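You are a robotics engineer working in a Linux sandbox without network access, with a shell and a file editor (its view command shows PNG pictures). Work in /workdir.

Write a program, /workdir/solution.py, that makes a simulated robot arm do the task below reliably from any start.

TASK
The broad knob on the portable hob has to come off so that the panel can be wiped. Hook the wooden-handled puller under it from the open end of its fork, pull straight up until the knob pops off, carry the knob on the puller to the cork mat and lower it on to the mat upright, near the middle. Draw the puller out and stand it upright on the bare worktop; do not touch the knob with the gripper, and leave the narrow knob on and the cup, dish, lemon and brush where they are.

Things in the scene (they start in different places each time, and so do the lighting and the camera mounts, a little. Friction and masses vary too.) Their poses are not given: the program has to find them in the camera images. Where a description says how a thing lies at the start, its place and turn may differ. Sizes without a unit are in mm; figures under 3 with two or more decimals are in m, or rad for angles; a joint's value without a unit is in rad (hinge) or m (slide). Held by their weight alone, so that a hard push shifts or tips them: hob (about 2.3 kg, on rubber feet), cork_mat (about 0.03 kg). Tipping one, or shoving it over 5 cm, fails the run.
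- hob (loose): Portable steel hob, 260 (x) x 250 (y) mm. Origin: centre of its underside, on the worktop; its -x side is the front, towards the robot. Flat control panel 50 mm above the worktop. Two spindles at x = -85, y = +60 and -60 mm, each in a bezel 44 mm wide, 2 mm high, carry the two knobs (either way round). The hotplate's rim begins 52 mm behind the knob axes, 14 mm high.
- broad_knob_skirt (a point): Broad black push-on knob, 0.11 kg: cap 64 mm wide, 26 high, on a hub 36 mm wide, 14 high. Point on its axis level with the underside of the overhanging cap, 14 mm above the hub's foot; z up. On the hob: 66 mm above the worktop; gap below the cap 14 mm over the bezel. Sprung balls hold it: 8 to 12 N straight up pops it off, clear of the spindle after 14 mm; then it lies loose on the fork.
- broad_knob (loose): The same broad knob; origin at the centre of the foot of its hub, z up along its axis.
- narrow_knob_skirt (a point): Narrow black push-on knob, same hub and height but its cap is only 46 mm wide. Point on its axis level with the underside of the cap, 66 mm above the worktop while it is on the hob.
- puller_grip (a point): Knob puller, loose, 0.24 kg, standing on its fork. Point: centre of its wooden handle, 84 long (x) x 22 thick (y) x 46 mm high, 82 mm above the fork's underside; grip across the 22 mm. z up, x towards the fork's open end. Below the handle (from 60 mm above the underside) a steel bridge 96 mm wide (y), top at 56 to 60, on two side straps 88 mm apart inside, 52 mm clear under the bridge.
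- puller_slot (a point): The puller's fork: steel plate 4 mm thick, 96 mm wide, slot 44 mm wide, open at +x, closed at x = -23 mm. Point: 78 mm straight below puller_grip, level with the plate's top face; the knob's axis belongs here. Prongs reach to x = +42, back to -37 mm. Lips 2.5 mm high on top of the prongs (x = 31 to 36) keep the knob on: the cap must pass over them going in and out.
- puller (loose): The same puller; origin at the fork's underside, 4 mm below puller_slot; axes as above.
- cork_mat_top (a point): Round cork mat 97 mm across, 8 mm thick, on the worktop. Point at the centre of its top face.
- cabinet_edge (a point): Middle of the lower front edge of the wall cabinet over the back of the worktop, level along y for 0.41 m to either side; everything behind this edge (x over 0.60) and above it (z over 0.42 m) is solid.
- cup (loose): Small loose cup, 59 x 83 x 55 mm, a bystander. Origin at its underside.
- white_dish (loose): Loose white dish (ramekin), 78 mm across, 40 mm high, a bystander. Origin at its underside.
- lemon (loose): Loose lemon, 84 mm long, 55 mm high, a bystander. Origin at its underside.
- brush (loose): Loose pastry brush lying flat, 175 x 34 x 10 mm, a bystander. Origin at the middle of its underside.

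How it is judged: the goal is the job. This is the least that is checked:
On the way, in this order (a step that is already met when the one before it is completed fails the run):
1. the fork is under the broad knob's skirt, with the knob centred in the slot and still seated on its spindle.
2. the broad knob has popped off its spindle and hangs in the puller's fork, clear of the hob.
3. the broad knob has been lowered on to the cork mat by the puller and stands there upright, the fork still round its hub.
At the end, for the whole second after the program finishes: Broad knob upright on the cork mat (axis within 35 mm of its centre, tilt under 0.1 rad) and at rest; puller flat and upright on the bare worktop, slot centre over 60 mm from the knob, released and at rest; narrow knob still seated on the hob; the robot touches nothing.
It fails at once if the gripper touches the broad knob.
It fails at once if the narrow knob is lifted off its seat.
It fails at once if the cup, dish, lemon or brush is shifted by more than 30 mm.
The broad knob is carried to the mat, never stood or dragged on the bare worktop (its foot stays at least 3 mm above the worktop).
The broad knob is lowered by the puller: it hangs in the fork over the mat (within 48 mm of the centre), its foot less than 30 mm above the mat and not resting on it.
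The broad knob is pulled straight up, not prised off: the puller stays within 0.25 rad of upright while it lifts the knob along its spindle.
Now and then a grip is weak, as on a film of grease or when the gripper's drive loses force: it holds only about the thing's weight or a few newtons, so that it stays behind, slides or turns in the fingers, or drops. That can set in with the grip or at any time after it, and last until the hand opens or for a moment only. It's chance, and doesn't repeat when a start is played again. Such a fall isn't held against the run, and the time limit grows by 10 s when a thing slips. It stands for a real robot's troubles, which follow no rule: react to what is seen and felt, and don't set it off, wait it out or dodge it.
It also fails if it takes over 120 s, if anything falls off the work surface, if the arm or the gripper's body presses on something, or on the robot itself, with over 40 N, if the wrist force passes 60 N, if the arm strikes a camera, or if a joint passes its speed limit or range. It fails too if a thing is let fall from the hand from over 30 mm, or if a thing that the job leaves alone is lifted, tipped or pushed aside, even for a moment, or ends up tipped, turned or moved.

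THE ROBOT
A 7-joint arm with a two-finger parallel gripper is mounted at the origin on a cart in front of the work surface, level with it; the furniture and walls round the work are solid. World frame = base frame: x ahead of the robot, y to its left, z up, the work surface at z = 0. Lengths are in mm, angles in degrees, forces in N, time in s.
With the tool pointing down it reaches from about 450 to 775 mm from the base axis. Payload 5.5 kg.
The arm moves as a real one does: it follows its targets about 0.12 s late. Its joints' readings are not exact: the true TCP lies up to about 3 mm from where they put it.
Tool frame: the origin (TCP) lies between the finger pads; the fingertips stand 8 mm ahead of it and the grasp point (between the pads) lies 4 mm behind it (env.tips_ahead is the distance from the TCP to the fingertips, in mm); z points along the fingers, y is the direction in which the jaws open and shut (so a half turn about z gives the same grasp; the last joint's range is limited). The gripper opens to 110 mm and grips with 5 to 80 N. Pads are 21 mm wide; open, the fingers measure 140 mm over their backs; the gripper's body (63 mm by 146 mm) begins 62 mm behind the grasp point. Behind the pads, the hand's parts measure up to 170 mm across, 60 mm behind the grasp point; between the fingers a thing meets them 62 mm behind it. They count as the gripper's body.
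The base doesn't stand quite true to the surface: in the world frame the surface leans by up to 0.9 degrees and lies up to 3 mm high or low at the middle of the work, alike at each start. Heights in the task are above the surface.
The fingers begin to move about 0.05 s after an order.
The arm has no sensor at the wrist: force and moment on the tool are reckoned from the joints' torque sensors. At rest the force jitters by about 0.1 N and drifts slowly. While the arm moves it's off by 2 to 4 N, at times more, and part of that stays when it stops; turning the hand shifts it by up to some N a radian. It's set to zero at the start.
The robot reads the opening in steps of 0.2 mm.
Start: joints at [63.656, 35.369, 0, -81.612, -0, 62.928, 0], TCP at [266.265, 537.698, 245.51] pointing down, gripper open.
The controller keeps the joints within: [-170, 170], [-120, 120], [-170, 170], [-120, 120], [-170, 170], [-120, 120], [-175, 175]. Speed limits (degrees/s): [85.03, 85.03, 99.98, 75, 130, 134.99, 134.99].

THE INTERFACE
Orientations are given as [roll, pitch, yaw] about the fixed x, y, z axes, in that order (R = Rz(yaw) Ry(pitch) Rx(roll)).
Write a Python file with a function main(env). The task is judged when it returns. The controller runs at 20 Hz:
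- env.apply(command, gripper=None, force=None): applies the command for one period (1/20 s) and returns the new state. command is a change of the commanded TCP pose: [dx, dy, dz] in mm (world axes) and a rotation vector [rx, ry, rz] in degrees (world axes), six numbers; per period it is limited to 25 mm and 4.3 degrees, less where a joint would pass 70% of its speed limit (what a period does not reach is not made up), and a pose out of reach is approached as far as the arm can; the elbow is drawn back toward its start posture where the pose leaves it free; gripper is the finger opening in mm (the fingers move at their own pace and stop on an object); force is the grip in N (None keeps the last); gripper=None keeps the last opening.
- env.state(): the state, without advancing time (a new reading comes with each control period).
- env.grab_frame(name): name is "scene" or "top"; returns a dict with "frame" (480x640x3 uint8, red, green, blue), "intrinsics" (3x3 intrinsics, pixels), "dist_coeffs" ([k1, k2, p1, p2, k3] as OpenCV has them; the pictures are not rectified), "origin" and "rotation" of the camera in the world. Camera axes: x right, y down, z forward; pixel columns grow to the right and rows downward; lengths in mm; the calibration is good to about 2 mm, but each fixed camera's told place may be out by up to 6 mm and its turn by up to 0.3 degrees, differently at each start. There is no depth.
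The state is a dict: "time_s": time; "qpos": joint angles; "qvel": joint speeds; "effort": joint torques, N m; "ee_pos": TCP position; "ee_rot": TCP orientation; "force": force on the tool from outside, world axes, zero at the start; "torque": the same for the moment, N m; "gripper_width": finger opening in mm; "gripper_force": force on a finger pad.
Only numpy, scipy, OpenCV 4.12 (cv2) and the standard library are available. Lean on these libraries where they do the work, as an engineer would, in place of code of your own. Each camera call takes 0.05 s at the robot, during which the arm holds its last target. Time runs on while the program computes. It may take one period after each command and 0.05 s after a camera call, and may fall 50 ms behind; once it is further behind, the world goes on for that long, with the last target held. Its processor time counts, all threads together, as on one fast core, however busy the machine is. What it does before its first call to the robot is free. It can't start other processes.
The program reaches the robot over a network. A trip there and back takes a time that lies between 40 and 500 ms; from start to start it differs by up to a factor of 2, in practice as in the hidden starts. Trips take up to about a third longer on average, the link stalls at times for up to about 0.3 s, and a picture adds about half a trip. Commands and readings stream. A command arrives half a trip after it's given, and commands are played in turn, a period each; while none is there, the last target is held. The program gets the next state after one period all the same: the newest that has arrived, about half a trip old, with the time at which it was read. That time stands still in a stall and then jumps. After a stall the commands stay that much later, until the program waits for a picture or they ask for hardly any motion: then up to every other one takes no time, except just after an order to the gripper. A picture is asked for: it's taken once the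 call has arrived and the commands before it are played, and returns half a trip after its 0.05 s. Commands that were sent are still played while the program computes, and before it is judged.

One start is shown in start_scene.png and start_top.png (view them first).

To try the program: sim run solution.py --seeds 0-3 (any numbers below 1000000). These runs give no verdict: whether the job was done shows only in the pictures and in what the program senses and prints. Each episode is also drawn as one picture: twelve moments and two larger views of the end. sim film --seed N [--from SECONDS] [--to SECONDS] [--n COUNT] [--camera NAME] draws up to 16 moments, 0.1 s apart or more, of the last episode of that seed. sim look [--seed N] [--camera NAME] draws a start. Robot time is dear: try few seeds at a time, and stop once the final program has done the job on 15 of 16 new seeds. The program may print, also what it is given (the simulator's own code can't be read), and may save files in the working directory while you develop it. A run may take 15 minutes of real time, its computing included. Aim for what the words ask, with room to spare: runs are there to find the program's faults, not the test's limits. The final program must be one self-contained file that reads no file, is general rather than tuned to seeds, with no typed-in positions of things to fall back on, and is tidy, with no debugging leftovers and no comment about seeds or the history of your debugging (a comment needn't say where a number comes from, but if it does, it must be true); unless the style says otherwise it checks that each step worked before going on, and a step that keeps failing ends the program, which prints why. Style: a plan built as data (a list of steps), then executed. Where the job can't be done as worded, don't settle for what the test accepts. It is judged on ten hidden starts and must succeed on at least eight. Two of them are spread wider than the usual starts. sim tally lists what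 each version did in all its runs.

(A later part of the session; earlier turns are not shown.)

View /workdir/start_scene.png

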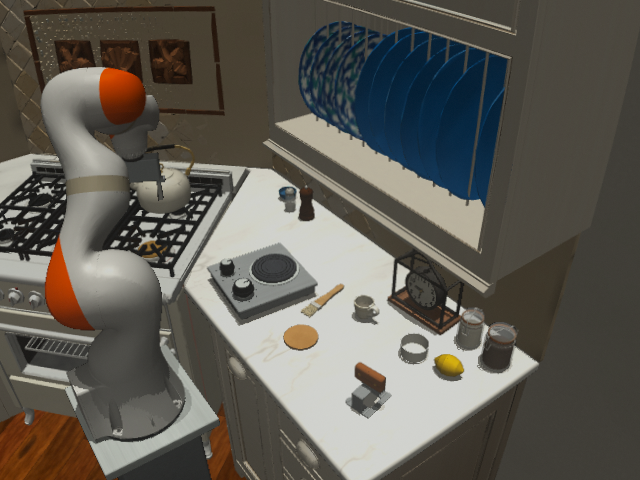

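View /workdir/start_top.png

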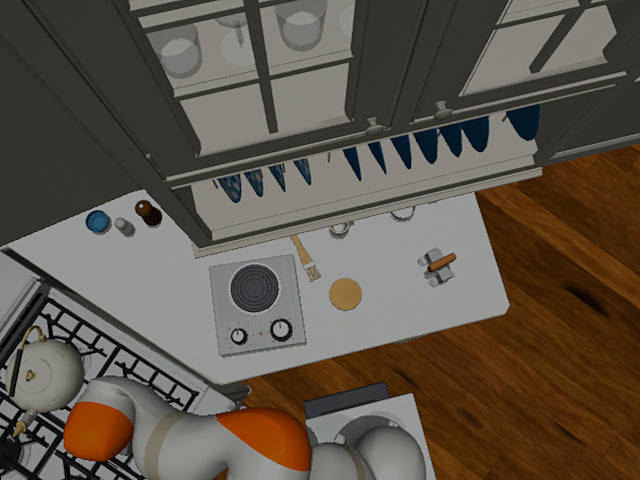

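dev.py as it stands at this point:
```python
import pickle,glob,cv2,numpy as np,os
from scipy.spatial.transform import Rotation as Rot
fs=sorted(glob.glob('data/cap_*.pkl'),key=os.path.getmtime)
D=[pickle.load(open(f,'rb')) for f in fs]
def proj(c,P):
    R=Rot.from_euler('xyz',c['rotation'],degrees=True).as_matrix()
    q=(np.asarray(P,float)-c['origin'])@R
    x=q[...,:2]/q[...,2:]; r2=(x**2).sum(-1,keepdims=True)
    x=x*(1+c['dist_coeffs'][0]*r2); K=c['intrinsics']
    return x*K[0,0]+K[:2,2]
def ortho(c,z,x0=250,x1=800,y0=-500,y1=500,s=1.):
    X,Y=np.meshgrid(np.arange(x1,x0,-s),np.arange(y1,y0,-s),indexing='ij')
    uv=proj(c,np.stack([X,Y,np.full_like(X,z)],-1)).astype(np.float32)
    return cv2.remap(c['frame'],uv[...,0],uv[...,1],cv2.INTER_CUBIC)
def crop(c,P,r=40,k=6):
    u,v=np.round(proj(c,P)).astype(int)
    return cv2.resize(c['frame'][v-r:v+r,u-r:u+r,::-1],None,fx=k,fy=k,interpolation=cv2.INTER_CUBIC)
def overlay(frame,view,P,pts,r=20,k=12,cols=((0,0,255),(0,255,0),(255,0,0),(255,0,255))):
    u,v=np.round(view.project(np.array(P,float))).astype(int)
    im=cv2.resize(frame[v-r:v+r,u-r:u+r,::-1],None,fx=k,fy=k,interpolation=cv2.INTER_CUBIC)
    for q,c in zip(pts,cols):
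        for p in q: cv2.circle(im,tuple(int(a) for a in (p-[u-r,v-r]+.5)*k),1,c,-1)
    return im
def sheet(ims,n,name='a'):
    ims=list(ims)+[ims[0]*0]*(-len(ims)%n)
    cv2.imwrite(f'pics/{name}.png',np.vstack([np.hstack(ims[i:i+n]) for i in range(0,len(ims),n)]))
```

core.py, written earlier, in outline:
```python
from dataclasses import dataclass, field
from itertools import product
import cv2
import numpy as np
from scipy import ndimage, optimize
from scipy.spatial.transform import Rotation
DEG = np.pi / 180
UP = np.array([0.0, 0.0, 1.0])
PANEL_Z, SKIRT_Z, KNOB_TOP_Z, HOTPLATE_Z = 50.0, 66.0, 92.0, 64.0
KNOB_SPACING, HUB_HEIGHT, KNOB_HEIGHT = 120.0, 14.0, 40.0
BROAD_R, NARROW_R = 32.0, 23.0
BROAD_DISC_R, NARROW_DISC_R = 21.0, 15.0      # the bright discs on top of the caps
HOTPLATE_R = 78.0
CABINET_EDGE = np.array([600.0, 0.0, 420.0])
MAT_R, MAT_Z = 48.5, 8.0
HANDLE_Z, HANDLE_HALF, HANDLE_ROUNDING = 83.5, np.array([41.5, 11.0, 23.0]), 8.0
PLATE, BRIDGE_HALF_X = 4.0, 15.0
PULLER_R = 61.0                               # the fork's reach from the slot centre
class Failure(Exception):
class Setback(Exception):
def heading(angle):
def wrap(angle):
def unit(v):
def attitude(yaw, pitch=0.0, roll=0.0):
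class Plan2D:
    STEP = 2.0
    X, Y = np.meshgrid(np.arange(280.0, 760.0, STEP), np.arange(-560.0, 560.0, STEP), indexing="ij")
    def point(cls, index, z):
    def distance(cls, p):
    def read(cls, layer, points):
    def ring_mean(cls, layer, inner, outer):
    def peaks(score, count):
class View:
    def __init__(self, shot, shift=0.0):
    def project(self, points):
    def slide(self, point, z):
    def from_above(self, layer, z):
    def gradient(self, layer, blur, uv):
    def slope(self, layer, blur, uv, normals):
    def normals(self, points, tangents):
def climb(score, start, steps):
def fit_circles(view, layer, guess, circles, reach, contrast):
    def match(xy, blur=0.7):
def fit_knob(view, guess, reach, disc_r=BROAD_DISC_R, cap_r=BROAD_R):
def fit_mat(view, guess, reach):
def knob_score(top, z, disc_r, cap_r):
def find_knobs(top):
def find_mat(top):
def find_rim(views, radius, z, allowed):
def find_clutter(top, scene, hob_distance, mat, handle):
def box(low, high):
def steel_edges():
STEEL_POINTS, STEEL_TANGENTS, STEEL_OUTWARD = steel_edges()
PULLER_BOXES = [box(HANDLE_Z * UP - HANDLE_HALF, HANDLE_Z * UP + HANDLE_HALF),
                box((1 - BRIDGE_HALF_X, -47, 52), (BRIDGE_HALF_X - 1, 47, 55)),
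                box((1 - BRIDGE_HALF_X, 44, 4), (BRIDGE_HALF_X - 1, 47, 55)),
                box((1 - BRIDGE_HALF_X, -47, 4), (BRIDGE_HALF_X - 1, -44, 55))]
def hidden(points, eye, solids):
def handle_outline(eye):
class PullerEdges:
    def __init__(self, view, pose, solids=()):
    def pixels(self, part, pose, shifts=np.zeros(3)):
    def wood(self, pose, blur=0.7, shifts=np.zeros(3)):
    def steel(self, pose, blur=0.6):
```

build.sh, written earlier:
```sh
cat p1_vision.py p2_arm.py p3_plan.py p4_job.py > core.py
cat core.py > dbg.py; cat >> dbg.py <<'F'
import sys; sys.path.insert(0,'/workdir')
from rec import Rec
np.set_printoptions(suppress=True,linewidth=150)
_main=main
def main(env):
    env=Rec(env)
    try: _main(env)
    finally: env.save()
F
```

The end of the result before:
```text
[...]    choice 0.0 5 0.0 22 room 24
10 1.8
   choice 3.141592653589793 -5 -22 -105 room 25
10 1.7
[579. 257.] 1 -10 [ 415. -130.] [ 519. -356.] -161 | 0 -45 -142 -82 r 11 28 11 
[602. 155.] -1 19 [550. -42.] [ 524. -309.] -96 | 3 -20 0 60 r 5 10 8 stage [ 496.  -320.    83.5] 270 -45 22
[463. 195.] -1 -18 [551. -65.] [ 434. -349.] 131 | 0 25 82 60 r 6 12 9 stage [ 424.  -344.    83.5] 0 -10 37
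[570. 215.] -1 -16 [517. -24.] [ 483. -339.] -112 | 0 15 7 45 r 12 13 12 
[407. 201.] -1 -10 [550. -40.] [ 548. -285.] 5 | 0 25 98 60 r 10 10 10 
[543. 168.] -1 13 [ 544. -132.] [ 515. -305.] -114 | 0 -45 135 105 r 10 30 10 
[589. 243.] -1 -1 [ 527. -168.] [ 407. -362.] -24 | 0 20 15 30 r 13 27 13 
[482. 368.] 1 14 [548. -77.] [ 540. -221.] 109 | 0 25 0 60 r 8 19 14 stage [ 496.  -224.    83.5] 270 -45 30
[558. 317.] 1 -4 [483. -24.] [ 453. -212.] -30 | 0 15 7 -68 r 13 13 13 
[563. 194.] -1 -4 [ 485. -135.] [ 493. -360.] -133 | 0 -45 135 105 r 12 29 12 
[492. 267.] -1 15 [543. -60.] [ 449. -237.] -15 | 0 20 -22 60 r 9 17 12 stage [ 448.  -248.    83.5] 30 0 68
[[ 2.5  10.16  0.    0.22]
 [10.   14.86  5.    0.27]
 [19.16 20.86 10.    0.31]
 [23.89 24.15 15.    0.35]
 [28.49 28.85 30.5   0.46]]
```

```bash
cd /workdir; sim run dbg.py --seeds 0-1
```

```text
seed 0: stopped at 53.67 s: the program stopped with an error, or used up its computing time (53.67 s, 1.89 s of it while the program computed)
  peaks (forces smoothed over 0.04 s; joint_speed as a share of its limit): {'wrist_N': 20.3, 'joint_speed': 0.59}
  printed:
    Traceback (most recent call last):
      File "/workdir/dbg.py", line 1316, in main
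        try: _main(env)
             ~~~~~^^^^^
      File "/workdir/dbg.py", line 1295, in main
        job.survey()
        ~~~~~~~~~~^^
      File "/workdir/dbg.py", line 959, in survey
        if apart(self.puller, self.last_look[0]) < 100:
           ~~~~~^^^^^^^^^^^^^^^^^^^^^^^^^^^^^^^^
      File "/workdir/dbg.py", line 729, in apart
        return np.linalg.norm((a - b)[..., :2], axis=-1)
                               ~~^~~
    ValueError: operands could not be broadcast together with shapes (4,) (3,) 
       puller [[453.15, -225.45, 83.5, 5.24], [454.58, -226.03, 83.5, 5.23]] knob [410.7 198.6  92. ] True mat [518. -86.   8.]
       choice 0.0 10 98 60 room 25
      0.0 s  take the puller
          route room 29 z 250.0
          held 37 0.36 pitch -1.3 gain 0.5 72
          look [0.8 1.8] allowed 16.0 offset [-0. -0. -2.]
      8.4 s  lift the puller
          held 39 0.36 pitch -1.7 gain 1.1 77
          look [-0.1  0.1] allowed 4.5 offset [ 2.1  1.6 -2. ]
      9.9 s  bring the fork to the knob
          route room 31 z 192.0
          held 33 0.41 pitch 0.3 gain 0.2 69
          look [-2.1  4.8] allowed 17.1 offset [ 2.2  1.8 -2. ]
          touch -2.7 [-4.9  0.5  2.4]
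     21.3 s  hook the knob
          held 33 0.41 pitch 0.8 gain 0.4 68
          look [-0.3 -0.4] allowed 4.6 offset [2.3 6.8 0.7]
          held 32 0.42 pitch 0.8 gain 0.1 55
          look [0.  0.3] allowed 5.1 offset [1.7 6.4 0.7]
          slot err -0.4 0.3
     28.2 s  pull the knob
          held 33 0.41 pitch -1.2 gain 0.5 58
          look [0.2 0.2] allowed 4.5 offset [1.9 6.8 0.7]
          cap 0.16179928 0.19895157
     31.5 s  carry the knob to the mat
          route room 27 z 173.0
          held 27 0.38 pitch -0.2 gain 0.0 88
          look [ 1.5 -1.6] allowed 10.1 offset [2.2 7.  0.7]
          cap 0.19409643 0.19895157
     35.9 s  lower the knob
          touch 2.2 [-1.2  2.9  4.5]
     41.0 s  draw the puller out
          held 26 0.38 pitch 1.5 gain 0.4 83
          look [0.2 0. ] allowed 4.5 offset [ 3.5  6.2 -1.5]
     45.0 s  stand the puller
          touch 1.1 [-0.6  1.   2.8]
     49.0 s  stand back
          route room 52 z 250.0
    saved 2910_1327
seed 1: stopped at 47.48 s: the program stopped with an error, or used up its computing time (47.48 s, 1.24 s of it while the program computed)
  peaks (forces smoothed over 0.04 s; joint_speed as a share of its limit): {'wrist_N': 20.65, 'joint_speed': 0.6}
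  printed:
    Traceback (most recent call last):
      File "/workdir/dbg.py", line 1316, in main
        try: _main(env)
             ~~~~~^^^^^
      File "/workdir/dbg.py", line 1295, in main
        job.survey()
        ~~~~~~~~~~^^
      File "/workdir/dbg.py", line 959, in survey
        if apart(self.puller, self.last_look[0]) < 100:
           ~~~~~^^^^^^^^^^^^^^^^^^^^^^^^^^^^^^^^
      File "/workdir/dbg.py", line 729, in apart
        return np.linalg.norm((a - b)[..., :2], axis=-1)
                               ~~^~~
    ValueError: operands could not be broadcast together with shapes (4,) (3,) 
       puller [[456.21, -264.67, 83.5, -0.12], [457.29, -262.36, 83.5, -0.11]] knob [528.3 268.2  92. ] True mat [450. -90.   8.]
       choice 0.0 10 22 68 room 26
      0.0 s  take the puller
          route room 41 z 250.0
          held 28 0.69 pitch 0.7 gain 0.3 103
          look [-2.9  5.4] allowed 16.0 offset [-0. -0. -2.]
      7.2 s  lift the puller
          held 28 0.69 pitch 0.8 gain 0.0 94
          look [-0.1 -0.2] allowed 4.5 offset [ 2.2  7.5 -2. ]
      8.4 s  bring the fork to the knob
          route room 44 z 192.0
          held 36 0.69 pitch -0.3 gain 0.1 95
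          look [-1.6  1.8] allowed 11.0 offset [ 1.9  7.4 -2. ]
          touch -4.2 [-5.  -0.4  2.8]
     18.4 s  hook the knob
          held 33 0.69 pitch 0.9 gain -0.4 81
          look [0.5 0.2] allowed 4.6 offset [-0.6  5.7  2.2]
          held 35 0.7 pitch -2.0 gain -0.2 82
          look [-0.5 -0.5] allowed 5.1 offset [-0.   5.9  2.2]
          slot err 1.1 0.2
     25.0 s  pull the knob
          held 36 0.71 pitch -1.2 gain 1.2 78
          look [0.2 0.1] allowed 4.5 offset [-0.9  5.3  2.2]
          cap 0.03558418 0.051711023
     28.0 s  carry the knob to the mat
          route room 26 z 172.0
          held 27 0.71 pitch 1.0 gain 0.6 100
          look [-2.   0.9] allowed 11.3 offset [-0.7  5.3  2.2]
          cap 0.03600528 0.051711023
     32.2 s  lower the knob
          touch 2.9 [-0.8  0.7  3.4]
     35.6 s  draw the puller out
          held 28 0.71 pitch -0.6 gain -0.0 92
          look [0.2 0.1] allowed 4.5 offset [-0.1 10.1 -0.7]
     39.4 s  stand the puller
          touch 1.0 [-0.5  1.3  4. ]
     43.2 s  stand back
          route room 41 z 250.0
    saved 2908_1220
seed 0 drawn, picture: /workdir/pics/film_15_0.png
seed 1 drawn, picture: /workdir/pics/film_15_1.png
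2 run
```

View /workdir/pics/film_15_0.png

```bash
cd /workdir; wc -l p?_*.py; grep -h '^def \|^class \|^    def ' core.py | sed 's/(.*//' | sort | uniq -d
```

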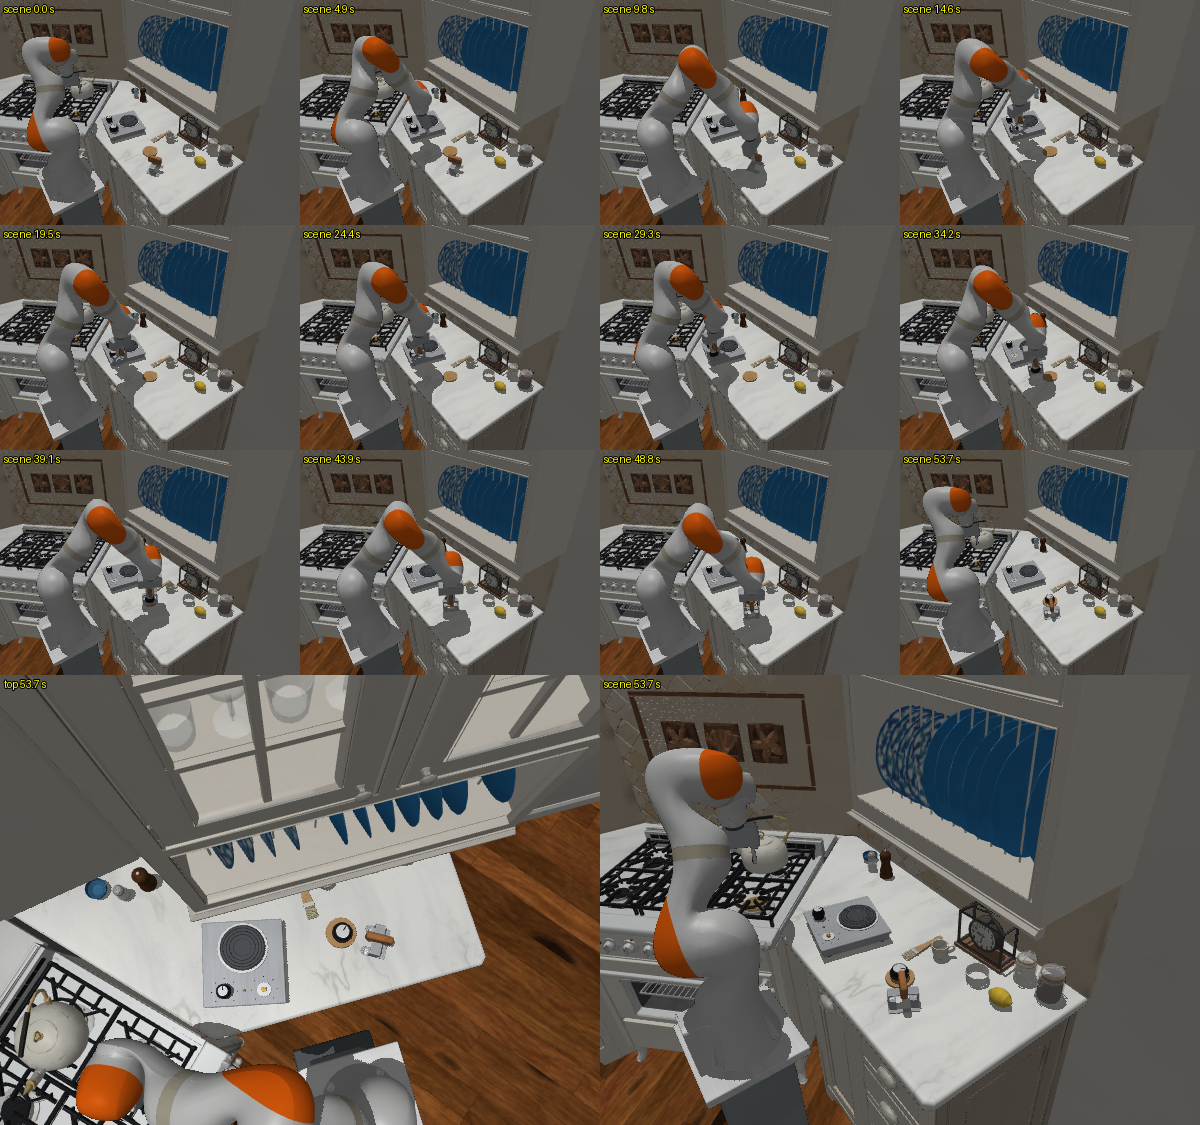

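```text
  463 p1_vision.py
  192 p2_arm.py
  259 p3_plan.py
  395 p4_job.py
 1309 total
    def __init__
    def point
```

```bash
cd /workdir; sed -i 's/if apart(self.puller, self.last_look\[0\]) < 100:/if self.last_look and apart(self.puller[:3], self.last_look[0]) < 100:/' p4_job.py; sh build.sh; cp dbg.py probe.py; cat >> probe.py <<'E'
_hook=Job.hook_knob
def hook(self):
    _hook(self); arm=self.arm; h0=arm.hand.copy(); out=[]
    for a in (np.pi/2,-np.pi/2,0):
        d=heading(self.yaw+a); F=[]; s=0; r=None
        while s<10:
            s=min(s+.15,(arm.point-h0[:3])@d+.9); arm.send(h0+np.r_[s*d,0,0]); F.append(-arm.force@d)
            if len(F)>8 and F[-1]>np.median(F[-25:])+3: r=(arm.point-h0[:3])@d; break
        arm.hold(.6); out.append((r and round(float(r),1),round(float(-arm.force@d-np.median(F[-25:])),1),round(float(s),1)))
        arm.stream([h0],20); arm.hold(.6)
    print('      PROBE left,right,ahead',out)
Job.hook_knob=hook
E
sim run probe.py --seeds 2-5 | grep -v 'held\|route'
```

```text
seed 2: ran (70.95 s, 3.22 s of it while the program computed)
  peaks (forces smoothed over 0.04 s; joint_speed as a share of its limit): {'wrist_N': 27.22, 'joint_speed': 0.6}
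  printed:
       puller [[532.36, -275.37, 83.5, 0.2], [534.17, -271.54, 83.5, 0.21]] knob [434.5 226.2  92. ] True mat [ 531. -113.    8.]
       choice 0.0 15 82 38 room 25
      0.0 s  take the puller
          look [-4.4  4. ] allowed 16.0 offset [-0. -0. -2.]
      8.1 s  lift the puller
          look [-0.8 -0.5] allowed 4.5 offset [ 0.3  7.1 -2. ]
      9.5 s  bring the fork to the knob
          look [3. 2.] allowed 13.8 offset [-0.7  7.1 -2. ]
          touch -4.0 [0.5 0.1 3.1]
     20.0 s  hook the knob
          look [-0.1 -0.4] allowed 4.6 offset [1.2 4.1 2. ]
          look [0.4 0.3] allowed 5.1 offset [0.8 3.5 2. ]
          slot err -0.4 0.5
          PROBE left,right,ahead [(7.2, 5.0, 8.0), (6.7, 4.3, 7.5), (8.2, 6.0, 9.1)]
     44.5 s  pull the knob
          look [-0.  -0.3] allowed 4.5 offset [1.4 3.9 2. ]
          cap 0.032876827 0.03294386
     47.1 s  carry the knob to the mat
          look [-2.2 -1.3] allowed 11.1 offset [1.2 3.4 2. ]
          cap 0.032261457 0.03294386
     51.9 s  lower the knob
          touch 2.6 [-1.5 -0.3  1.8]
     56.3 s  draw the puller out
          look [-0.6 -0.5] allowed 4.5 offset [-0.1  5.3 -0.6]
     60.1 s  stand the puller
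          touch 0.5 [-0.2 -0.6  2.5]
     64.2 s  stand back
       puller [[441.46, -181.45, 83.5, 0.67], [444.0, -177.22, 83.5, 0.66]] knob [ 532.3 -110.    48. ] False mat [ 531. -113.    8.]
    Done: the knob stands on the mat and the puller on the worktop.
    saved 2770_1147
seed 3: stopped at 120.01 s: out of time (120.01 s, 2.05 s of it while the program computed)
  peaks (forces smoothed over 0.04 s; joint_speed as a share of its limit): {'wrist_N': 16.49, 'joint_speed': 0.34}
  printed:
       puller [[481.38, -335.88, 83.5, 3.94], [484.35, -328.9, 83.5, 3.97]] knob [561.9 204.4  92. ] True mat [ 477. -103.    8.]
       choice 0.0 -45 135 105 room 18
      0.0 s  take the puller
          look [0. 0.] allowed 16.0 offset [-0. -0. -2.]
      8.8 s  lift the puller
    Setback: the grip has lost its force.
       puller [[482.33, -336.92, 83.5, 3.97], [485.76, -329.69, 83.5, 3.98]] knob [561.9 204.4  92. ] True mat [ 477. -103.    8.]
       choice 0.0 -45 135 105 room 18
     16.6 s  take the puller
          look [0. 0.] allowed 16.0 offset [-0. -0. -2.]
     25.3 s  lift the puller
          look [0. 0.] allowed 16.0 offset [-0. -0. -2.]
     26.4 s  bring the fork to the knob
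          look [ 0.4 -0.7] allowed 16.0 offset [-0. -0. -2.]
          touch -4.0 [-1.8 -0.7  0.9]
     39.1 s  hook the knob
          look [0.3 0.7] allowed 4.5 offset [-3.2 -5.8  2. ]
          look [ 0.7 -0.1] allowed 5.1 offset [-2.3 -4.9  2. ]
          slot err 0.7 -0.1
    saved 2923_1143
seed 4: ran (68.28 s, 2.1 s of it while the program computed)
  peaks (forces smoothed over 0.04 s; joint_speed as a share of its limit): {'wrist_N': 16.89, 'joint_speed': 0.48}
  printed:
       puller [[473.15, -383.61, 83.5, 5.06], [479.65, -380.43, 83.5, 5.05]] knob [490.3 195.5  92. ] True mat [540. -92.   8.]
       choice 0.0 10 -15 22 room 21
      0.0 s  take the puller
          look [-1.8 -0.7] allowed 16.0 offset [-0. -0. -2.]
      8.0 s  lift the puller
          look [ 0.1 -0. ] allowed 4.5 offset [-1.9  0.6 -2. ]
      9.3 s  bring the fork to the knob
          look [0.5 3.5] allowed 14.0 offset [-1.8  0.5 -2. ]
          touch -5.6 [0.8 6.1 3.7]
     20.6 s  hook the knob
          look [-0.   0.1] allowed 4.6 offset [-1.9 -0.9  3.6]
          look [-0.6 -0.4] allowed 5.1 offset [-1.9 -0.8  3.6]
          slot err 0.8 0.5
          PROBE left,right,ahead [(6.5, 6.2, 7.4), (7.3, 6.2, 8.2), (7.5, 4.6, 8.3)]
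     44.2 s  pull the knob
          look [-0.7 -0.4] allowed 4.5 offset [-2.7 -1.   3.6]
          cap 0.16442394 0.19761658
     46.7 s  carry the knob to the mat
          look [-1.9  3.4] allowed 10.0 offset [-3.7 -1.3  3.6]
          cap 0.1613734 0.19761658
     51.0 s  lower the knob
          touch 3.5 [-0.6  4.3  4.2]
     54.0 s  draw the puller out
          look [-0.1 -0.4] allowed 4.5 offset [-0.1  6.9  0.2]
     57.8 s  stand the puller
          touch 0.4 [-0.5  4.   4.4]
     61.9 s  stand back
       puller [[434.97, -133.59, 83.5, 0.4], [439.49, -131.81, 83.5, 0.37]] knob [542.5 -88.7  48. ] False mat [540. -92.   8.]
    Done: the knob stands on the mat and the puller on the worktop.
    saved 2929_1202
seed 5: stopped at 120.01 s: out of time (120.01 s, 1.61 s of it while the program computed)
  peaks (forces smoothed over 0.04 s; joint_speed as a share of its limit): {'wrist_N': 15.88, 'joint_speed': 0.58}
  printed:
       puller [[477.05, -245.31, 83.5, 0.15], [482.63, -240.14, 83.5, 0.17]] knob [514.4 262.3  92. ] True mat [493.  -9.   8.]
       choice 0.0 10 -15 75 room 26
      0.0 s  take the puller
          look [-1.1  3.7] allowed 16.0 offset [-0. -0. -2.]
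      8.0 s  lift the puller
          look [-0.4 -0.1] allowed 4.5 offset [ 2.3  4.7 -2. ]
      9.5 s  bring the fork to the knob
          look [-0.  -1.5] allowed 10.8 offset [ 1.9  4.9 -2. ]
          touch -4.3 [ 3.6 -2.9  4.2]
     21.7 s  hook the knob
          look [-0.2 -0.3] allowed 4.5 offset [-1.7 -3.   2.3]
          look [-1.4  0.1] allowed 5.1 offset [-2.1 -3.4  2.3]
          slot err 1.3 -0.5
    saved 2674_1206
seed 2 drawn, picture: /workdir/pics/film_19_2.png
seed 3 drawn, picture: /workdir/pics/film_19_3.png
seed 4 drawn, picture: /workdir/pics/film_19_4.png
seed 5 drawn, picture: /workdir/pics/film_19_5.png
4 run
```

```bash
cd /workdir; sim run dbg.py --seeds 5-11 > o1.txt; grep -v 'held\|route\|look\|cap ' o1.txt; grep held o1.txt | awk '$7>4'
```

```text
seed 5: ran (55.29 s, 2.11 s of it while the program computed)
  peaks (forces smoothed over 0.04 s; joint_speed as a share of its limit): {'wrist_N': 24.09, 'joint_speed': 0.61}
  printed:
       puller [[477.05, -245.31, 83.5, 0.15], [482.63, -240.14, 83.5, 0.17]] knob [514.4 262.3  92. ] True mat [493.  -9.   8.]
       choice 0.0 10 -15 75 room 26
      0.0 s  take the puller
      7.8 s  lift the puller
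      9.3 s  bring the fork to the knob
          touch -4.3 [ 3.5 -2.9  4.5]
     21.6 s  hook the knob
          slot err 1.3 -0.6
     28.4 s  pull the knob
     31.6 s  carry the knob to the mat
     36.6 s  lower the knob
          touch 2.4 [-1.1 -1.9  4.7]
     40.9 s  draw the puller out
     44.9 s  stand the puller
          touch 1.0 [-0.8 -0.6  4. ]
     49.1 s  stand back
       puller [[462.92, -118.3, 83.5, 1.32], [466.82, -112.88, 83.5, 1.3]] knob [493.5  -6.3  48. ] False mat [493.  -9.   8.]
    Done: the knob stands on the mat and the puller on the worktop.
    saved 2674_1206
seed 6: ran (49.72 s, 2.38 s of it while the program computed)
  peaks (forces smoothed over 0.04 s; joint_speed as a share of its limit): {'wrist_N': 24.16, 'joint_speed': 0.57}
  printed:
       puller [[465.04, -253.36, 83.5, 5.58], [466.56, -249.49, 83.5, 5.59]] knob [525.8 376.2  92. ] True mat [ 511. -115.    8.]
       choice 0.0 15 -15 -68 room 24
      0.0 s  take the puller
      7.4 s  lift the puller
      8.5 s  bring the fork to the knob
          touch -5.5 [ 1.5 -5.3  2.7]
     18.8 s  hook the knob
          slot err -0.3 -0.5
     25.3 s  pull the knob
     28.2 s  carry the knob to the mat
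     33.2 s  lower the knob
          touch 4.2 [-3.4 -6.9  7.1]
     35.5 s  draw the puller out
     38.9 s  stand the puller
          touch -1.0 [-2.8 -8.4  4.8]
     43.1 s  stand back
       puller [[470.83, -15.23, 83.5, 5.13], [471.16, -13.68, 83.5, 5.12]] knob [ 512.9 -111.3   48. ] False mat [ 511. -115.    8.]
    Done: the knob stands on the mat and the puller on the worktop.
    saved 2752_1019
seed 7: ran (103.81 s, 5.82 s of it while the program computed)
  peaks (forces smoothed over 0.04 s; joint_speed as a share of its limit): {'wrist_N': 15.36, 'joint_speed': 0.35}
  printed:
       puller [[535.91, -277.39, 83.5, 4.54], [534.78, -273.83, 83.5, 4.5]] knob [519.5 224.7  92. ] True mat [501. -98.   8.]
       choice 0.0 -45 120 112 room 25
      0.0 s  take the puller
      8.9 s  lift the puller
    Setback: the grip has lost its force.
       puller [[536.41, -277.5, 83.5, 4.53], [535.2, -274.12, 83.5, 4.51]] knob [519.6 224.7  92. ] True mat [501. -98.   8.]
       choice 0.0 -45 120 112 room 25
     17.0 s  take the puller
     25.9 s  lift the puller
    Setback: the handle is not seen in the fingers.
       puller [[536.86, -277.36, 83.5, 4.54], [535.47, -274.18, 83.5, 4.51]] knob [519.6 224.7  92. ] True mat [501. -98.   8.]
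       choice 0.0 -45 120 112 room 24
     35.6 s  take the puller
    Setback: the handle is not seen in the fingers.
       puller [[537.14, -277.5, 83.5, 4.54], [535.89, -274.26, 83.5, 4.52]] knob [519.6 224.7  92. ] True mat [501. -98.   8.]
       choice 0.0 -45 120 112 room 24
     52.8 s  take the puller
    Setback: the handle is not seen in the fingers.
       puller [[537.57, -277.63, 83.5, 4.54], [536.15, -274.38, 83.5, 4.53]] knob [519.6 224.7  92. ] True mat [501. -98.   8.]
       choice 0.0 -45 120 112 room 23
     69.3 s  take the puller
    Setback: the handle is not seen in the fingers.
       puller [[537.9, -277.76, 83.5, 4.55], [536.55, -274.36, 83.5, 4.53]] knob [519.6 224.7  92. ] True mat [501. -98.   8.]
       choice 0.0 -45 120 112 room 22
     85.8 s  take the puller
    Setback: the handle is not seen in the fingers.
    Stopped: the steps keep failing.
    saved 2921_1309
seed 8: ran (57.59 s, 2.2 s of it while the program computed)
  peaks (forces smoothed over 0.04 s; joint_speed as a share of its limit): {'wrist_N': 18.53, 'joint_speed': 0.54}
  printed:
       puller [[395.27, -353.62, 83.5, 6.03], [398.48, -348.96, 83.5, 6.04]] knob [449.6 312.2  92. ] True mat [ 523. -213.    8.]
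       choice 0.0 10 -7 7 room 27
      0.0 s  take the puller
      8.3 s  lift the puller
      9.9 s  bring the fork to the knob
          touch -6.0 [-3.6  6.3  2.4]
     23.3 s  hook the knob
          slot err 0.3 -0.6
     30.3 s  pull the knob
     33.5 s  carry the knob to the mat
     39.4 s  lower the knob
          touch 4.9 [-3.   6.9  0.6]
     41.9 s  draw the puller out
     45.9 s  stand the puller
          touch 0.0 [-2.6  7.3  1.2]
     50.8 s  stand back
       puller [[411.69, -227.17, 83.5, 0.13], [412.75, -223.41, 83.5, 0.16]] knob [ 526.9 -209.6   48. ] False mat [ 523. -213.    8.]
    Done: the knob stands on the mat and the puller on the worktop.
    saved 2662_1270
seed 9: ran (55.29 s, 1.71 s of it while the program computed)
  peaks (forces smoothed over 0.04 s; joint_speed as a share of its limit): {'wrist_N': 21.29, 'joint_speed': 0.58}
  printed:
       puller [[446.08, -281.38, 83.5, 0.51], [447.68, -282.26, 83.5, 0.52]] knob [561.5 344.9  92. ] True mat [458. -86.   8.]
       choice 3.141592653589793 -20 -7 -82 room 28
      0.0 s  take the puller
      8.7 s  lift the puller
      9.9 s  bring the fork to the knob
          touch -4.8 [-4.   3.3  1.4]
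     23.7 s  hook the knob
          slot err 0.5 -0.3
     30.3 s  pull the knob
     33.3 s  carry the knob to the mat
     38.3 s  lower the knob
          touch 3.2 [-1.7  1.4  2.9]
     41.5 s  draw the puller out
     45.0 s  stand the puller
          touch -0.9 [-0.7  1.6  2.8]
     49.6 s  stand back
       puller [[445.33, 24.9, 83.5, 4.86], [444.91, 23.56, 83.5, 4.85]] knob [460.2 -82.4  48. ] False mat [458. -86.   8.]
    Done: the knob stands on the mat and the puller on the worktop.
    saved 2650_1158
seed 10: ran (58.83 s, 2.62 s of it while the program computed)
  peaks (forces smoothed over 0.04 s; joint_speed as a share of its limit): {'wrist_N': 31.12, 'joint_speed': 0.46}
  printed:
       puller [[504.99, -329.23, 83.5, 0.19], [507.25, -328.73, 83.5, 0.2]] knob [455.8 235.4  92. ] True mat [ 506. -137.    8.]
       choice 0.0 5 7 22 room 26
      0.0 s  take the puller
      8.3 s  lift the puller
      9.8 s  bring the fork to the knob
          touch -5.0 [-0.8 -0.   3.5]
     22.2 s  hook the knob
          slot err -0.3 -0.3
     29.3 s  pull the knob
     32.6 s  carry the knob to the mat
     37.5 s  lower the knob
          touch 3.2 [-0.8  1.5  2.3]
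     42.6 s  draw the puller out
     46.7 s  stand the puller
          touch 0.2 [-0.1  3.5  3.7]
     51.7 s  stand back
       puller [[402.64, -177.42, 83.5, 0.4], [404.22, -176.59, 83.5, 0.4]] knob [ 507.6 -133.7   48. ] False mat [ 506. -137.    8.]
    Done: the knob stands on the mat and the puller on the worktop.
    saved 2800_1169
seed 11: ran (54.84 s, 2.99 s of it while the program computed)
  peaks (forces smoothed over 0.04 s; joint_speed as a share of its limit): {'wrist_N': 21.02, 'joint_speed': 0.57}
  printed:
       puller [[475.35, -268.85, 83.5, 1.72], [477.7, -263.93, 83.5, 1.7]] knob [506.6 307.8  92. ] True mat [ 403. -152.    8.]
       choice 3.141592653589793 -5 -22 -105 room 25
      0.0 s  take the puller
      8.6 s  lift the puller
     10.0 s  bring the fork to the knob
          touch -4.3 [2.1 1.6 2.6]
     22.9 s  hook the knob
          slot err 1.4 0.1
     29.4 s  pull the knob
     32.3 s  carry the knob to the mat
     37.5 s  lower the knob
          touch 3.7 [-1.9  2.2  5.5]
     40.5 s  draw the puller out
     44.2 s  stand the puller
          touch -0.7 [ 0.  -0.8  1.9]
     48.9 s  stand back
       puller [[430.43, -50.13, 83.5, 4.47], [431.21, -46.35, 83.5, 4.43]] knob [ 403.9 -150.2   48. ] False mat [ 403. -152.    8.]
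    Done: the knob stands on the mat and the puller on the worktop.
    saved 2683_1189
seed 5 drawn, picture: /workdir/pics/film_26_5.png
seed 6 drawn, picture: /workdir/pics/film_26_6.png
seed 7 drawn, picture: /workdir/pics/film_26_7.png
seed 8 drawn, picture: /workdir/pics/film_26_8.png
seed 9 drawn, picture: /workdir/pics/film_26_9.png
seed 10 drawn, picture: /workdir/pics/film_26_10.png
seed 11 drawn, picture: /workdir/pics/film_26_11.png
7 run
          held 50 0.62 pitch -1.9 gain 4.3 101
          held 30 0.67 pitch 2.3 gain 6.3 96
          held 48 0.66 pitch 1.9 gain 7.0 121
```

```bash
cd /workdir; cat > show.py <<'E'
import sys
from dev import *
from core import *
log,fr,marks=pickle.load(open(f'data/run_{sys.argv[1]}.pkl','rb'))
ims=[]
for f in fr:
    s=f['state']
    if f['name']!='scene' or s['ee_pos'][1]>500: continue
    v=View(f);R=Rotation.from_euler('xyz',s['ee_rot'],degrees=True).as_matrix(); g=s['ee_pos']-4*R[:,2]
    p=np.r_[g-2*UP,np.arctan2(-R[0,1],R[1,1]),0,0]; e=PullerEdges(v,p,[(g,R,HAND_BOXES)])
    im=overlay(f['frame'],v,g-15*UP,[e.pixels(0,p)],44,5); cv2.putText(im,'%.1f'%s['time_s'],(5,20),0,.6,(0,0,255)); ims.append(im)
sheet(ims[:12],4)
E
python3 show.py 2921_1309; python3 - <<'E'
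import pickle,numpy as np
np.set_printoptions(suppress=True,precision=1,linewidth=150)
log,fr,m=pickle.load(open('/workdir/data/run_2921_1309.pkl','rb'))
for s in log:
    if 7.6<s['time_s']<10.5: print(round(s['time_s'],2),s['ee_pos'],s['gripper_width'],round(s['gripper_force'],1),s['force'],s['k'])
log,fr,m=pickle.load(open('/workdir/data/run_2800_1169.pkl','rb'))
F=np.array([s['force'] for s in log]);i=np.linalg.norm(F,axis=1).argmax()
for s in log[i-14:i+8]+[s for s in log if 29.3<s['time_s']<32.6][::2]: print(round(s['time_s'],2),s['ee_pos'],s['force'])
E
```

View /workdir/pics/a.png

```text
7.62 [ 535.9 -272.9  127.8] 69.938 0.0 [-3.2 -3.6 -0.6] {}
7.67 [ 535.9 -272.9  124.4] 69.938 0.0 [-3.4 -3.   0.1] {}
7.72 [ 535.9 -272.9  120.9] 69.938 0.0 [-5.1 -2.9 -0.8] {}
7.78 [ 535.9 -272.9  117.4] 69.938 0.0 [-3.9 -3.6 -0.8] {}
7.83 [ 535.9 -272.9  113.9] 69.938 0.0 [-3.9 -3.2 -1.5] {}
7.88 [ 535.9 -272.8  110.5] 69.938 0.0 [-4.  -4.  -0.4] {}
7.92 [ 535.9 -272.8  107. ] 69.938 0.0 [-5.1 -3.6 -1.7] {}
7.97 [ 535.9 -272.8  103.5] 69.938 0.0 [-4.4 -3.3 -0.7] {}
8.03 [ 535.9 -272.8  100. ] 69.938 0.0 [-3.5 -4.3 -1.2] {}
8.07 [ 535.9 -272.8   96.5] 69.938 0.0 [-2.9 -3.7 -2.4] {}
8.12 [ 535.9 -272.8   93. ] 69.938 0.0 [-5.4 -4.  -1.9] {}
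8.18 [ 535.9 -272.8   89.5] 69.938 0.0 [-5.  -4.6 -2.8] {}
8.22 [ 535.9 -272.8   86.4] 69.938 0.0 [-4.1 -5.2 -3.2] {}
8.28 [ 535.8 -272.8   84.3] 69.938 0.0 [-4.3 -4.7 -3.9] {}
8.32 [ 535.8 -272.8   83.3] 69.938 0.0 [-4.3 -5.4 -1.9] {}
8.38 [ 535.8 -272.8   82.9] 69.938 0.0 [-3.6 -5.2 -1.7] {'gripper': 0, 'force': 70.0}
8.43 [ 535.9 -272.8   82.8] 69.938 0.0 [-3.8 -5.  -1.4] {}
8.47 [ 535.9 -272.8   82.7] 69.938 0.0 [-3.7 -5.2 -1.4] {}
8.53 [ 535.9 -272.8   82.7] 69.938 0.0 [-3.8 -5.  -1.3] {}
8.57 [ 535.9 -272.8   82.7] 69.938 0.0 [-3.8 -5.5 -1.3] {}
8.62 [ 535.9 -272.8   82.7] 63.162 0.0 [-3.7 -5.2 -1.3] {}
8.68 [ 535.9 -272.8   82.7] 47.190000000000005 0.0 [-3.7 -5.2 -1.3] {}
8.72 [ 535.9 -272.8   82.7] 27.830000000000002 0.0 [-3.6 -5.2 -1.1] {}
8.78 [ 535.9 -272.8   82.7] 21.78 70.0 [-4.3 -5.1 -1.5] {}
8.82 [ 535.9 -272.8   82.7] 21.78 70.0 [-4.  -5.3 -1.5] {}
8.88 [ 535.9 -272.8   82.7] 21.78 70.0 [-4.1 -5.3 -1.3] {}
8.93 [ 535.9 -272.8   82.7] 21.78 70.0 [-4.2 -5.2 -1.3] {}
9.33 [ 535.9 -272.8   82.7] 22.022 9.7 [-4.5 -5.1 -1.3] {}
9.38 [ 535.9 -272.8   82.7] 22.022 9.7 [-4.6 -4.9 -1. ] {}
9.43 [ 535.9 -272.8   82.7] 22.022 9.7 [-4.5 -5.  -1. ] {}
9.48 [ 535.9 -272.8   82.7] 22.022 9.7 [-4.2 -4.8 -0.6] {}
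9.53 [ 535.9 -272.8   82.7] 22.022 9.7 [-4.  -4.7 -2. ] {}
9.58 [ 535.9 -272.8   83. ] 22.022 9.7 [-3.9 -4.4 -2.7] {}
9.63 [ 535.9 -272.8   83.5] 22.022 9.7 [-4.3 -4.2 -1.7] {}
9.68 [ 535.9 -272.8   83.8] 22.022 9.7 [-3.9 -4.8 -1.6] {'force': 8.0}
9.73 [ 535.9 -272.8   83.9] 22.022 9.7 [-4.3 -4.7 -2. ] {}
9.78 [ 535.9 -272.8   83.9] 22.022 9.7 [-4.2 -4.6 -2.2] {}
9.83 [ 535.9 -272.8   84. ] 22.022 9.7 [-4.2 -4.8 -2.1] {}
9.88 [ 535.9 -272.8   84. ] 22.022 8.0 [-4.  -4.8 -2.1] {}
9.93 [ 535.9 -272.8   84. ] 22.022 8.0 [-4.  -5.1 -2.1] {}
9.98 [ 535.9 -272.9   84. ] 22.022 8.0 [-3.9 -5.  -2.1] {}
10.03 [ 535.9 -272.9   84. ] 22.022 8.0 [-4.1 -5.2 -2. ] {}
10.08 [ 535.9 -272.8   84. ] 22.022 8.0 [-3.7 -4.8 -2. ] {}
10.13 [ 535.9 -272.8   83.9] 22.022 8.0 [-4.4 -5.  -0.8] {}
10.18 [ 535.9 -272.8   83.8] 22.022 8.0 [-7.1 -7.1 12.9] {}
10.23 [ 535.9 -272.8   83.7] 22.022 8.0 [-7.2 -6.3 12.7] {}
10.28 [ 535.9 -272.8   83.5] 22.022 8.0 [-7.1 -6.1 12.8] {}
10.33 [ 535.9 -272.8   83.4] 22.022 8.0 [-7.2 -6.1 12.8] {}
10.38 [ 535.9 -272.8   83.3] 22.022 8.0 [-7.4 -6.3 12.8] {'gripper': 70.0, 'force': 8.0}
10.43 [ 535.9 -272.8   83.3] 22.022 8.0 [-7.4 -6.2 13.3] {}
10.48 [ 535.9 -272.8   83.3] 22.022 8.0 [-7.6 -6.1 13.4] {}
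49.97 [ 405.2 -183.5   80.3] [ 0.4  1.9 -2.8]
50.02 [ 405.2 -183.5   80.2] [ 0.3  2.1 -2.7]
50.07 [ 405.2 -183.5   80.2] [ 0.2  1.9 -2.7]
50.12 [ 405.2 -183.5   80.1] [ 0.4  2.2 -2.2]
50.17 [ 405.2 -183.5   80.1] [ 0.1  2.2 -1. ]
50.22 [ 405.2 -183.5   80. ] [-0.   2.5 -0. ]
50.27 [ 405.2 -183.5   80. ] [-0.1  2.8  1.3]
50.32 [ 405.3 -183.5   80. ] [-0.1  3.5  3.7]
50.37 [ 405.3 -183.5   79.9] [-1.1  3.8  7.1]
50.42 [ 405.3 -183.5   79.9] [-2.   4.6 11.2]
50.47 [ 405.3 -183.5   79.8] [-2.8  5.5 15.5]
50.52 [ 405.4 -183.5   79.8] [-3.7  6.2 20.2]
50.57 [ 405.4 -183.5   79.8] [-4.7  6.7 24.3]
50.62 [ 405.4 -183.5   79.7] [-5.6  6.9 27. ]
50.67 [ 405.4 -183.5   79.7] [-6.   7.1 29.5]
50.72 [ 405.4 -183.5   79.7] [-5.8  7.1 28.8]
50.77 [ 405.4 -183.6   79.8] [ 1.5  1.  -0.6]
50.82 [ 405.3 -183.6   79.9] [-0.1  1.6 -0.8]
50.87 [ 405.3 -183.6   80.1] [ 0.   1.6 -0.5]
50.92 [ 405.3 -183.6   80.1] [ 0.1  1.3 -0.6]
50.97 [ 405.2 -183.6   80.1] [ 0.1  1.1 -0.9]
51.02 [ 405.3 -183.6   80.2] [ 0.2  1.3 -0.7]
30.02 [457.8 229.1 132.2] [-0.4  0.4 -2.4]
30.12 [457.8 229.1 132.2] [-0.2  0.3 -2.2]
30.22 [457.8 229.1 132.2] [-0.3  0.4 -2.3]
30.32 [457.8 229.1 132.2] [-0.2  0.3 -2.2]
30.42 [457.7 229.  132.4] [-0.5  0.7 -2.7]
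30.52 [457.8 229.1 133.5] [ 0.4  1.1 -1.8]
30.62 [457.8 229.1 134.8] [ 0.1  1.2 -2.7]
30.72 [457.8 229.1 136.2] [-0.7  1.2 -2.3]
30.82 [457.8 229.1 137.6] [-0.1  1.4 -2.4]
30.92 [457.8 229.1 139. ] [ 0.1  1.6 -3.1]
31.02 [457.7 229.  140.3] [ 0.5  1.8 -7.1]
31.12 [457.5 229.  141.5] [  1.    3.  -15.4]
31.22 [457.6 229.  143. ] [ 0.1  2.4 -5.4]
31.32 [457.7 229.1 144.6] [ 0.4  2.  -3.4]
31.42 [457.8 229.1 146. ] [ 0.8  1.3 -3.3]
31.52 [457.8 229.1 147.4] [ 0.1  1.2 -4.1]
31.62 [457.7 229.1 148.8] [-0.4  2.1 -4.1]
31.72 [457.7 229.1 150.2] [-0.1  2.  -4.3]
31.82 [457.7 229.1 151.6] [ 1.3  1.4 -3.7]
31.92 [457.7 229.1 153. ] [ 1.6  1.5 -4. ]
32.02 [457.7 229.  154.4] [ 2.   1.2 -4.5]
32.12 [457.7 229.1 155.8] [ 1.3  1.6 -4.4]
32.22 [457.7 229.1 157.2] [ 1.7  0.8 -5. ]
32.32 [457.7 229.  158.6] [ 1.1  0.7 -3.9]
32.42 [457.7 229.1 160. ] [ 0.   1.  -4.6]
32.52 [457.7 229.1 161.4] [-0.2  0.6 -4. ]
```

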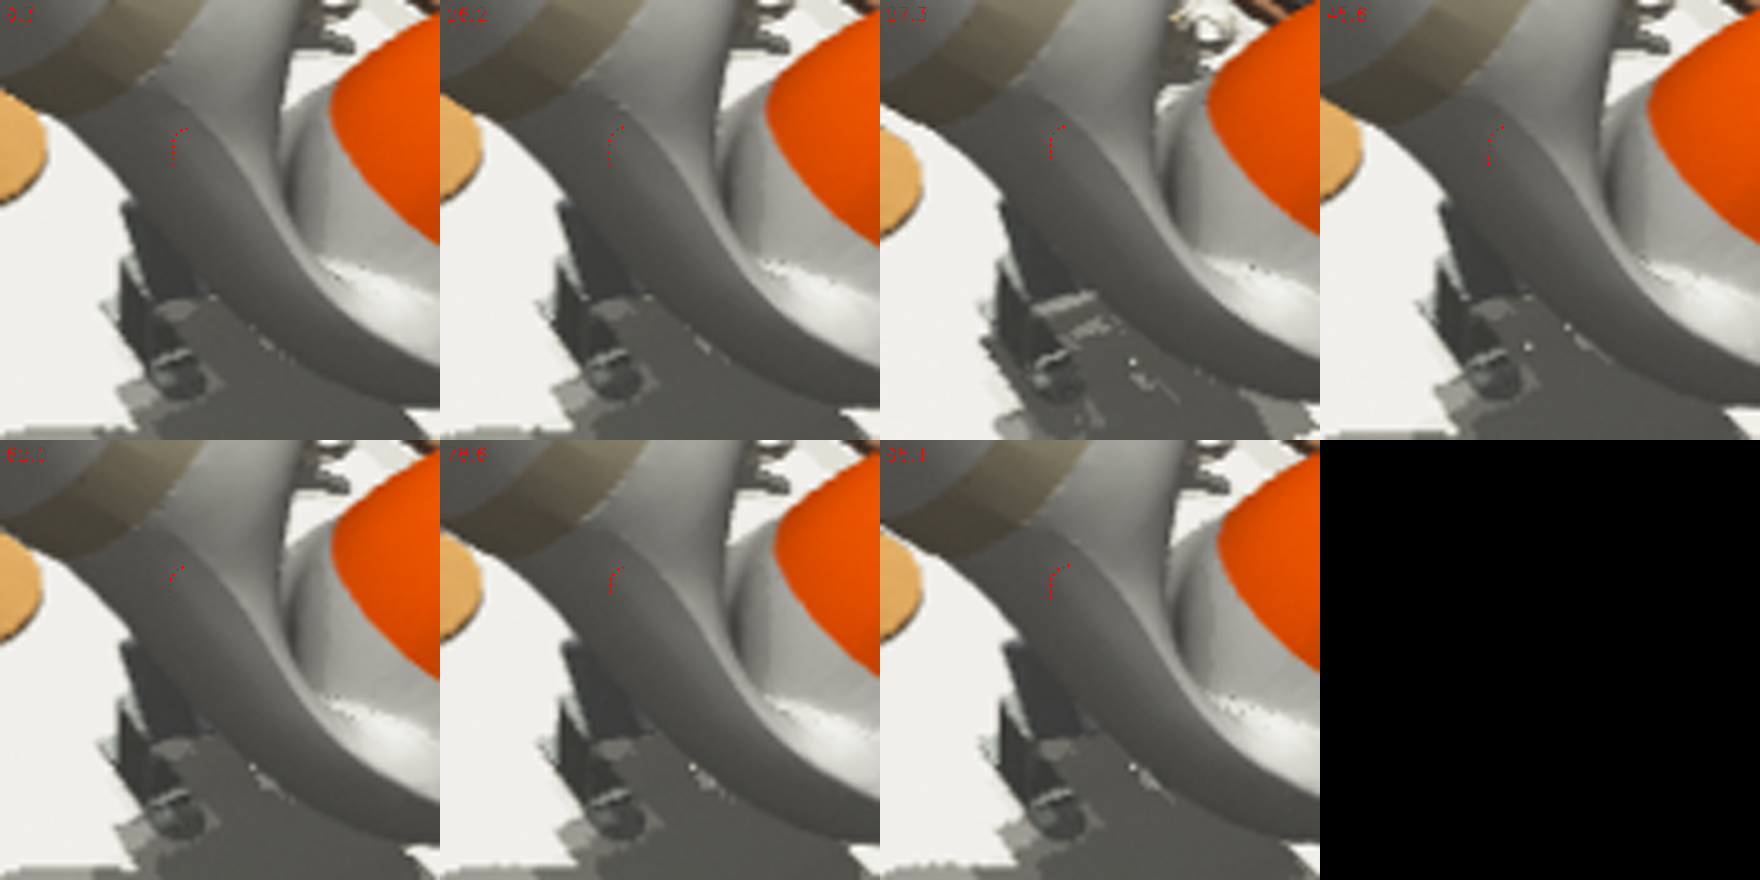

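```bash
cd /workdir; python3 - <<'E'
import re,numpy as np
A=[];b=[]
for blk in open('o1.txt').read().split('seed ')[1:]:
    t=[float(x) for x in re.findall(r'touch (\S+)',blk)]
    if len(t)<3: continue
    P=re.findall(r'puller \[\[(\S+), (\S+),.*knob \[ *(\S+) +(\S+).*mat \[ *(\S+) +(\S+)',blk)
    p0=np.array(P[0],float);p1=np.array(P[-1],float); y=np.radians(float(re.search(r'choice \S+ \S+ (\S+)',blk)[1]))
    pts=[p0[:2],p0[2:4]-40*np.array([np.cos(y),np.sin(y)]),p0[4:],p1[:2]]
    for i in range(3): A.append(pts[i+1]-pts[i]); b.append(t[i])
A=np.array(A);b=np.array(b);x=np.linalg.lstsq(A,b)[0];print(x,(b-A@x).round(1).reshape(-1,3))
E
```

```text
[ 0.0028187  -0.00828874] [[-0.   0.   0.2]
 [-0.3 -0.  -0.1]
 [-0.5  0.2  0.2]
 [ 0.2 -0.2  0.1]
 [-0.1 -0.1  0.2]
 [ 0.6 -0.   0.1]]
```

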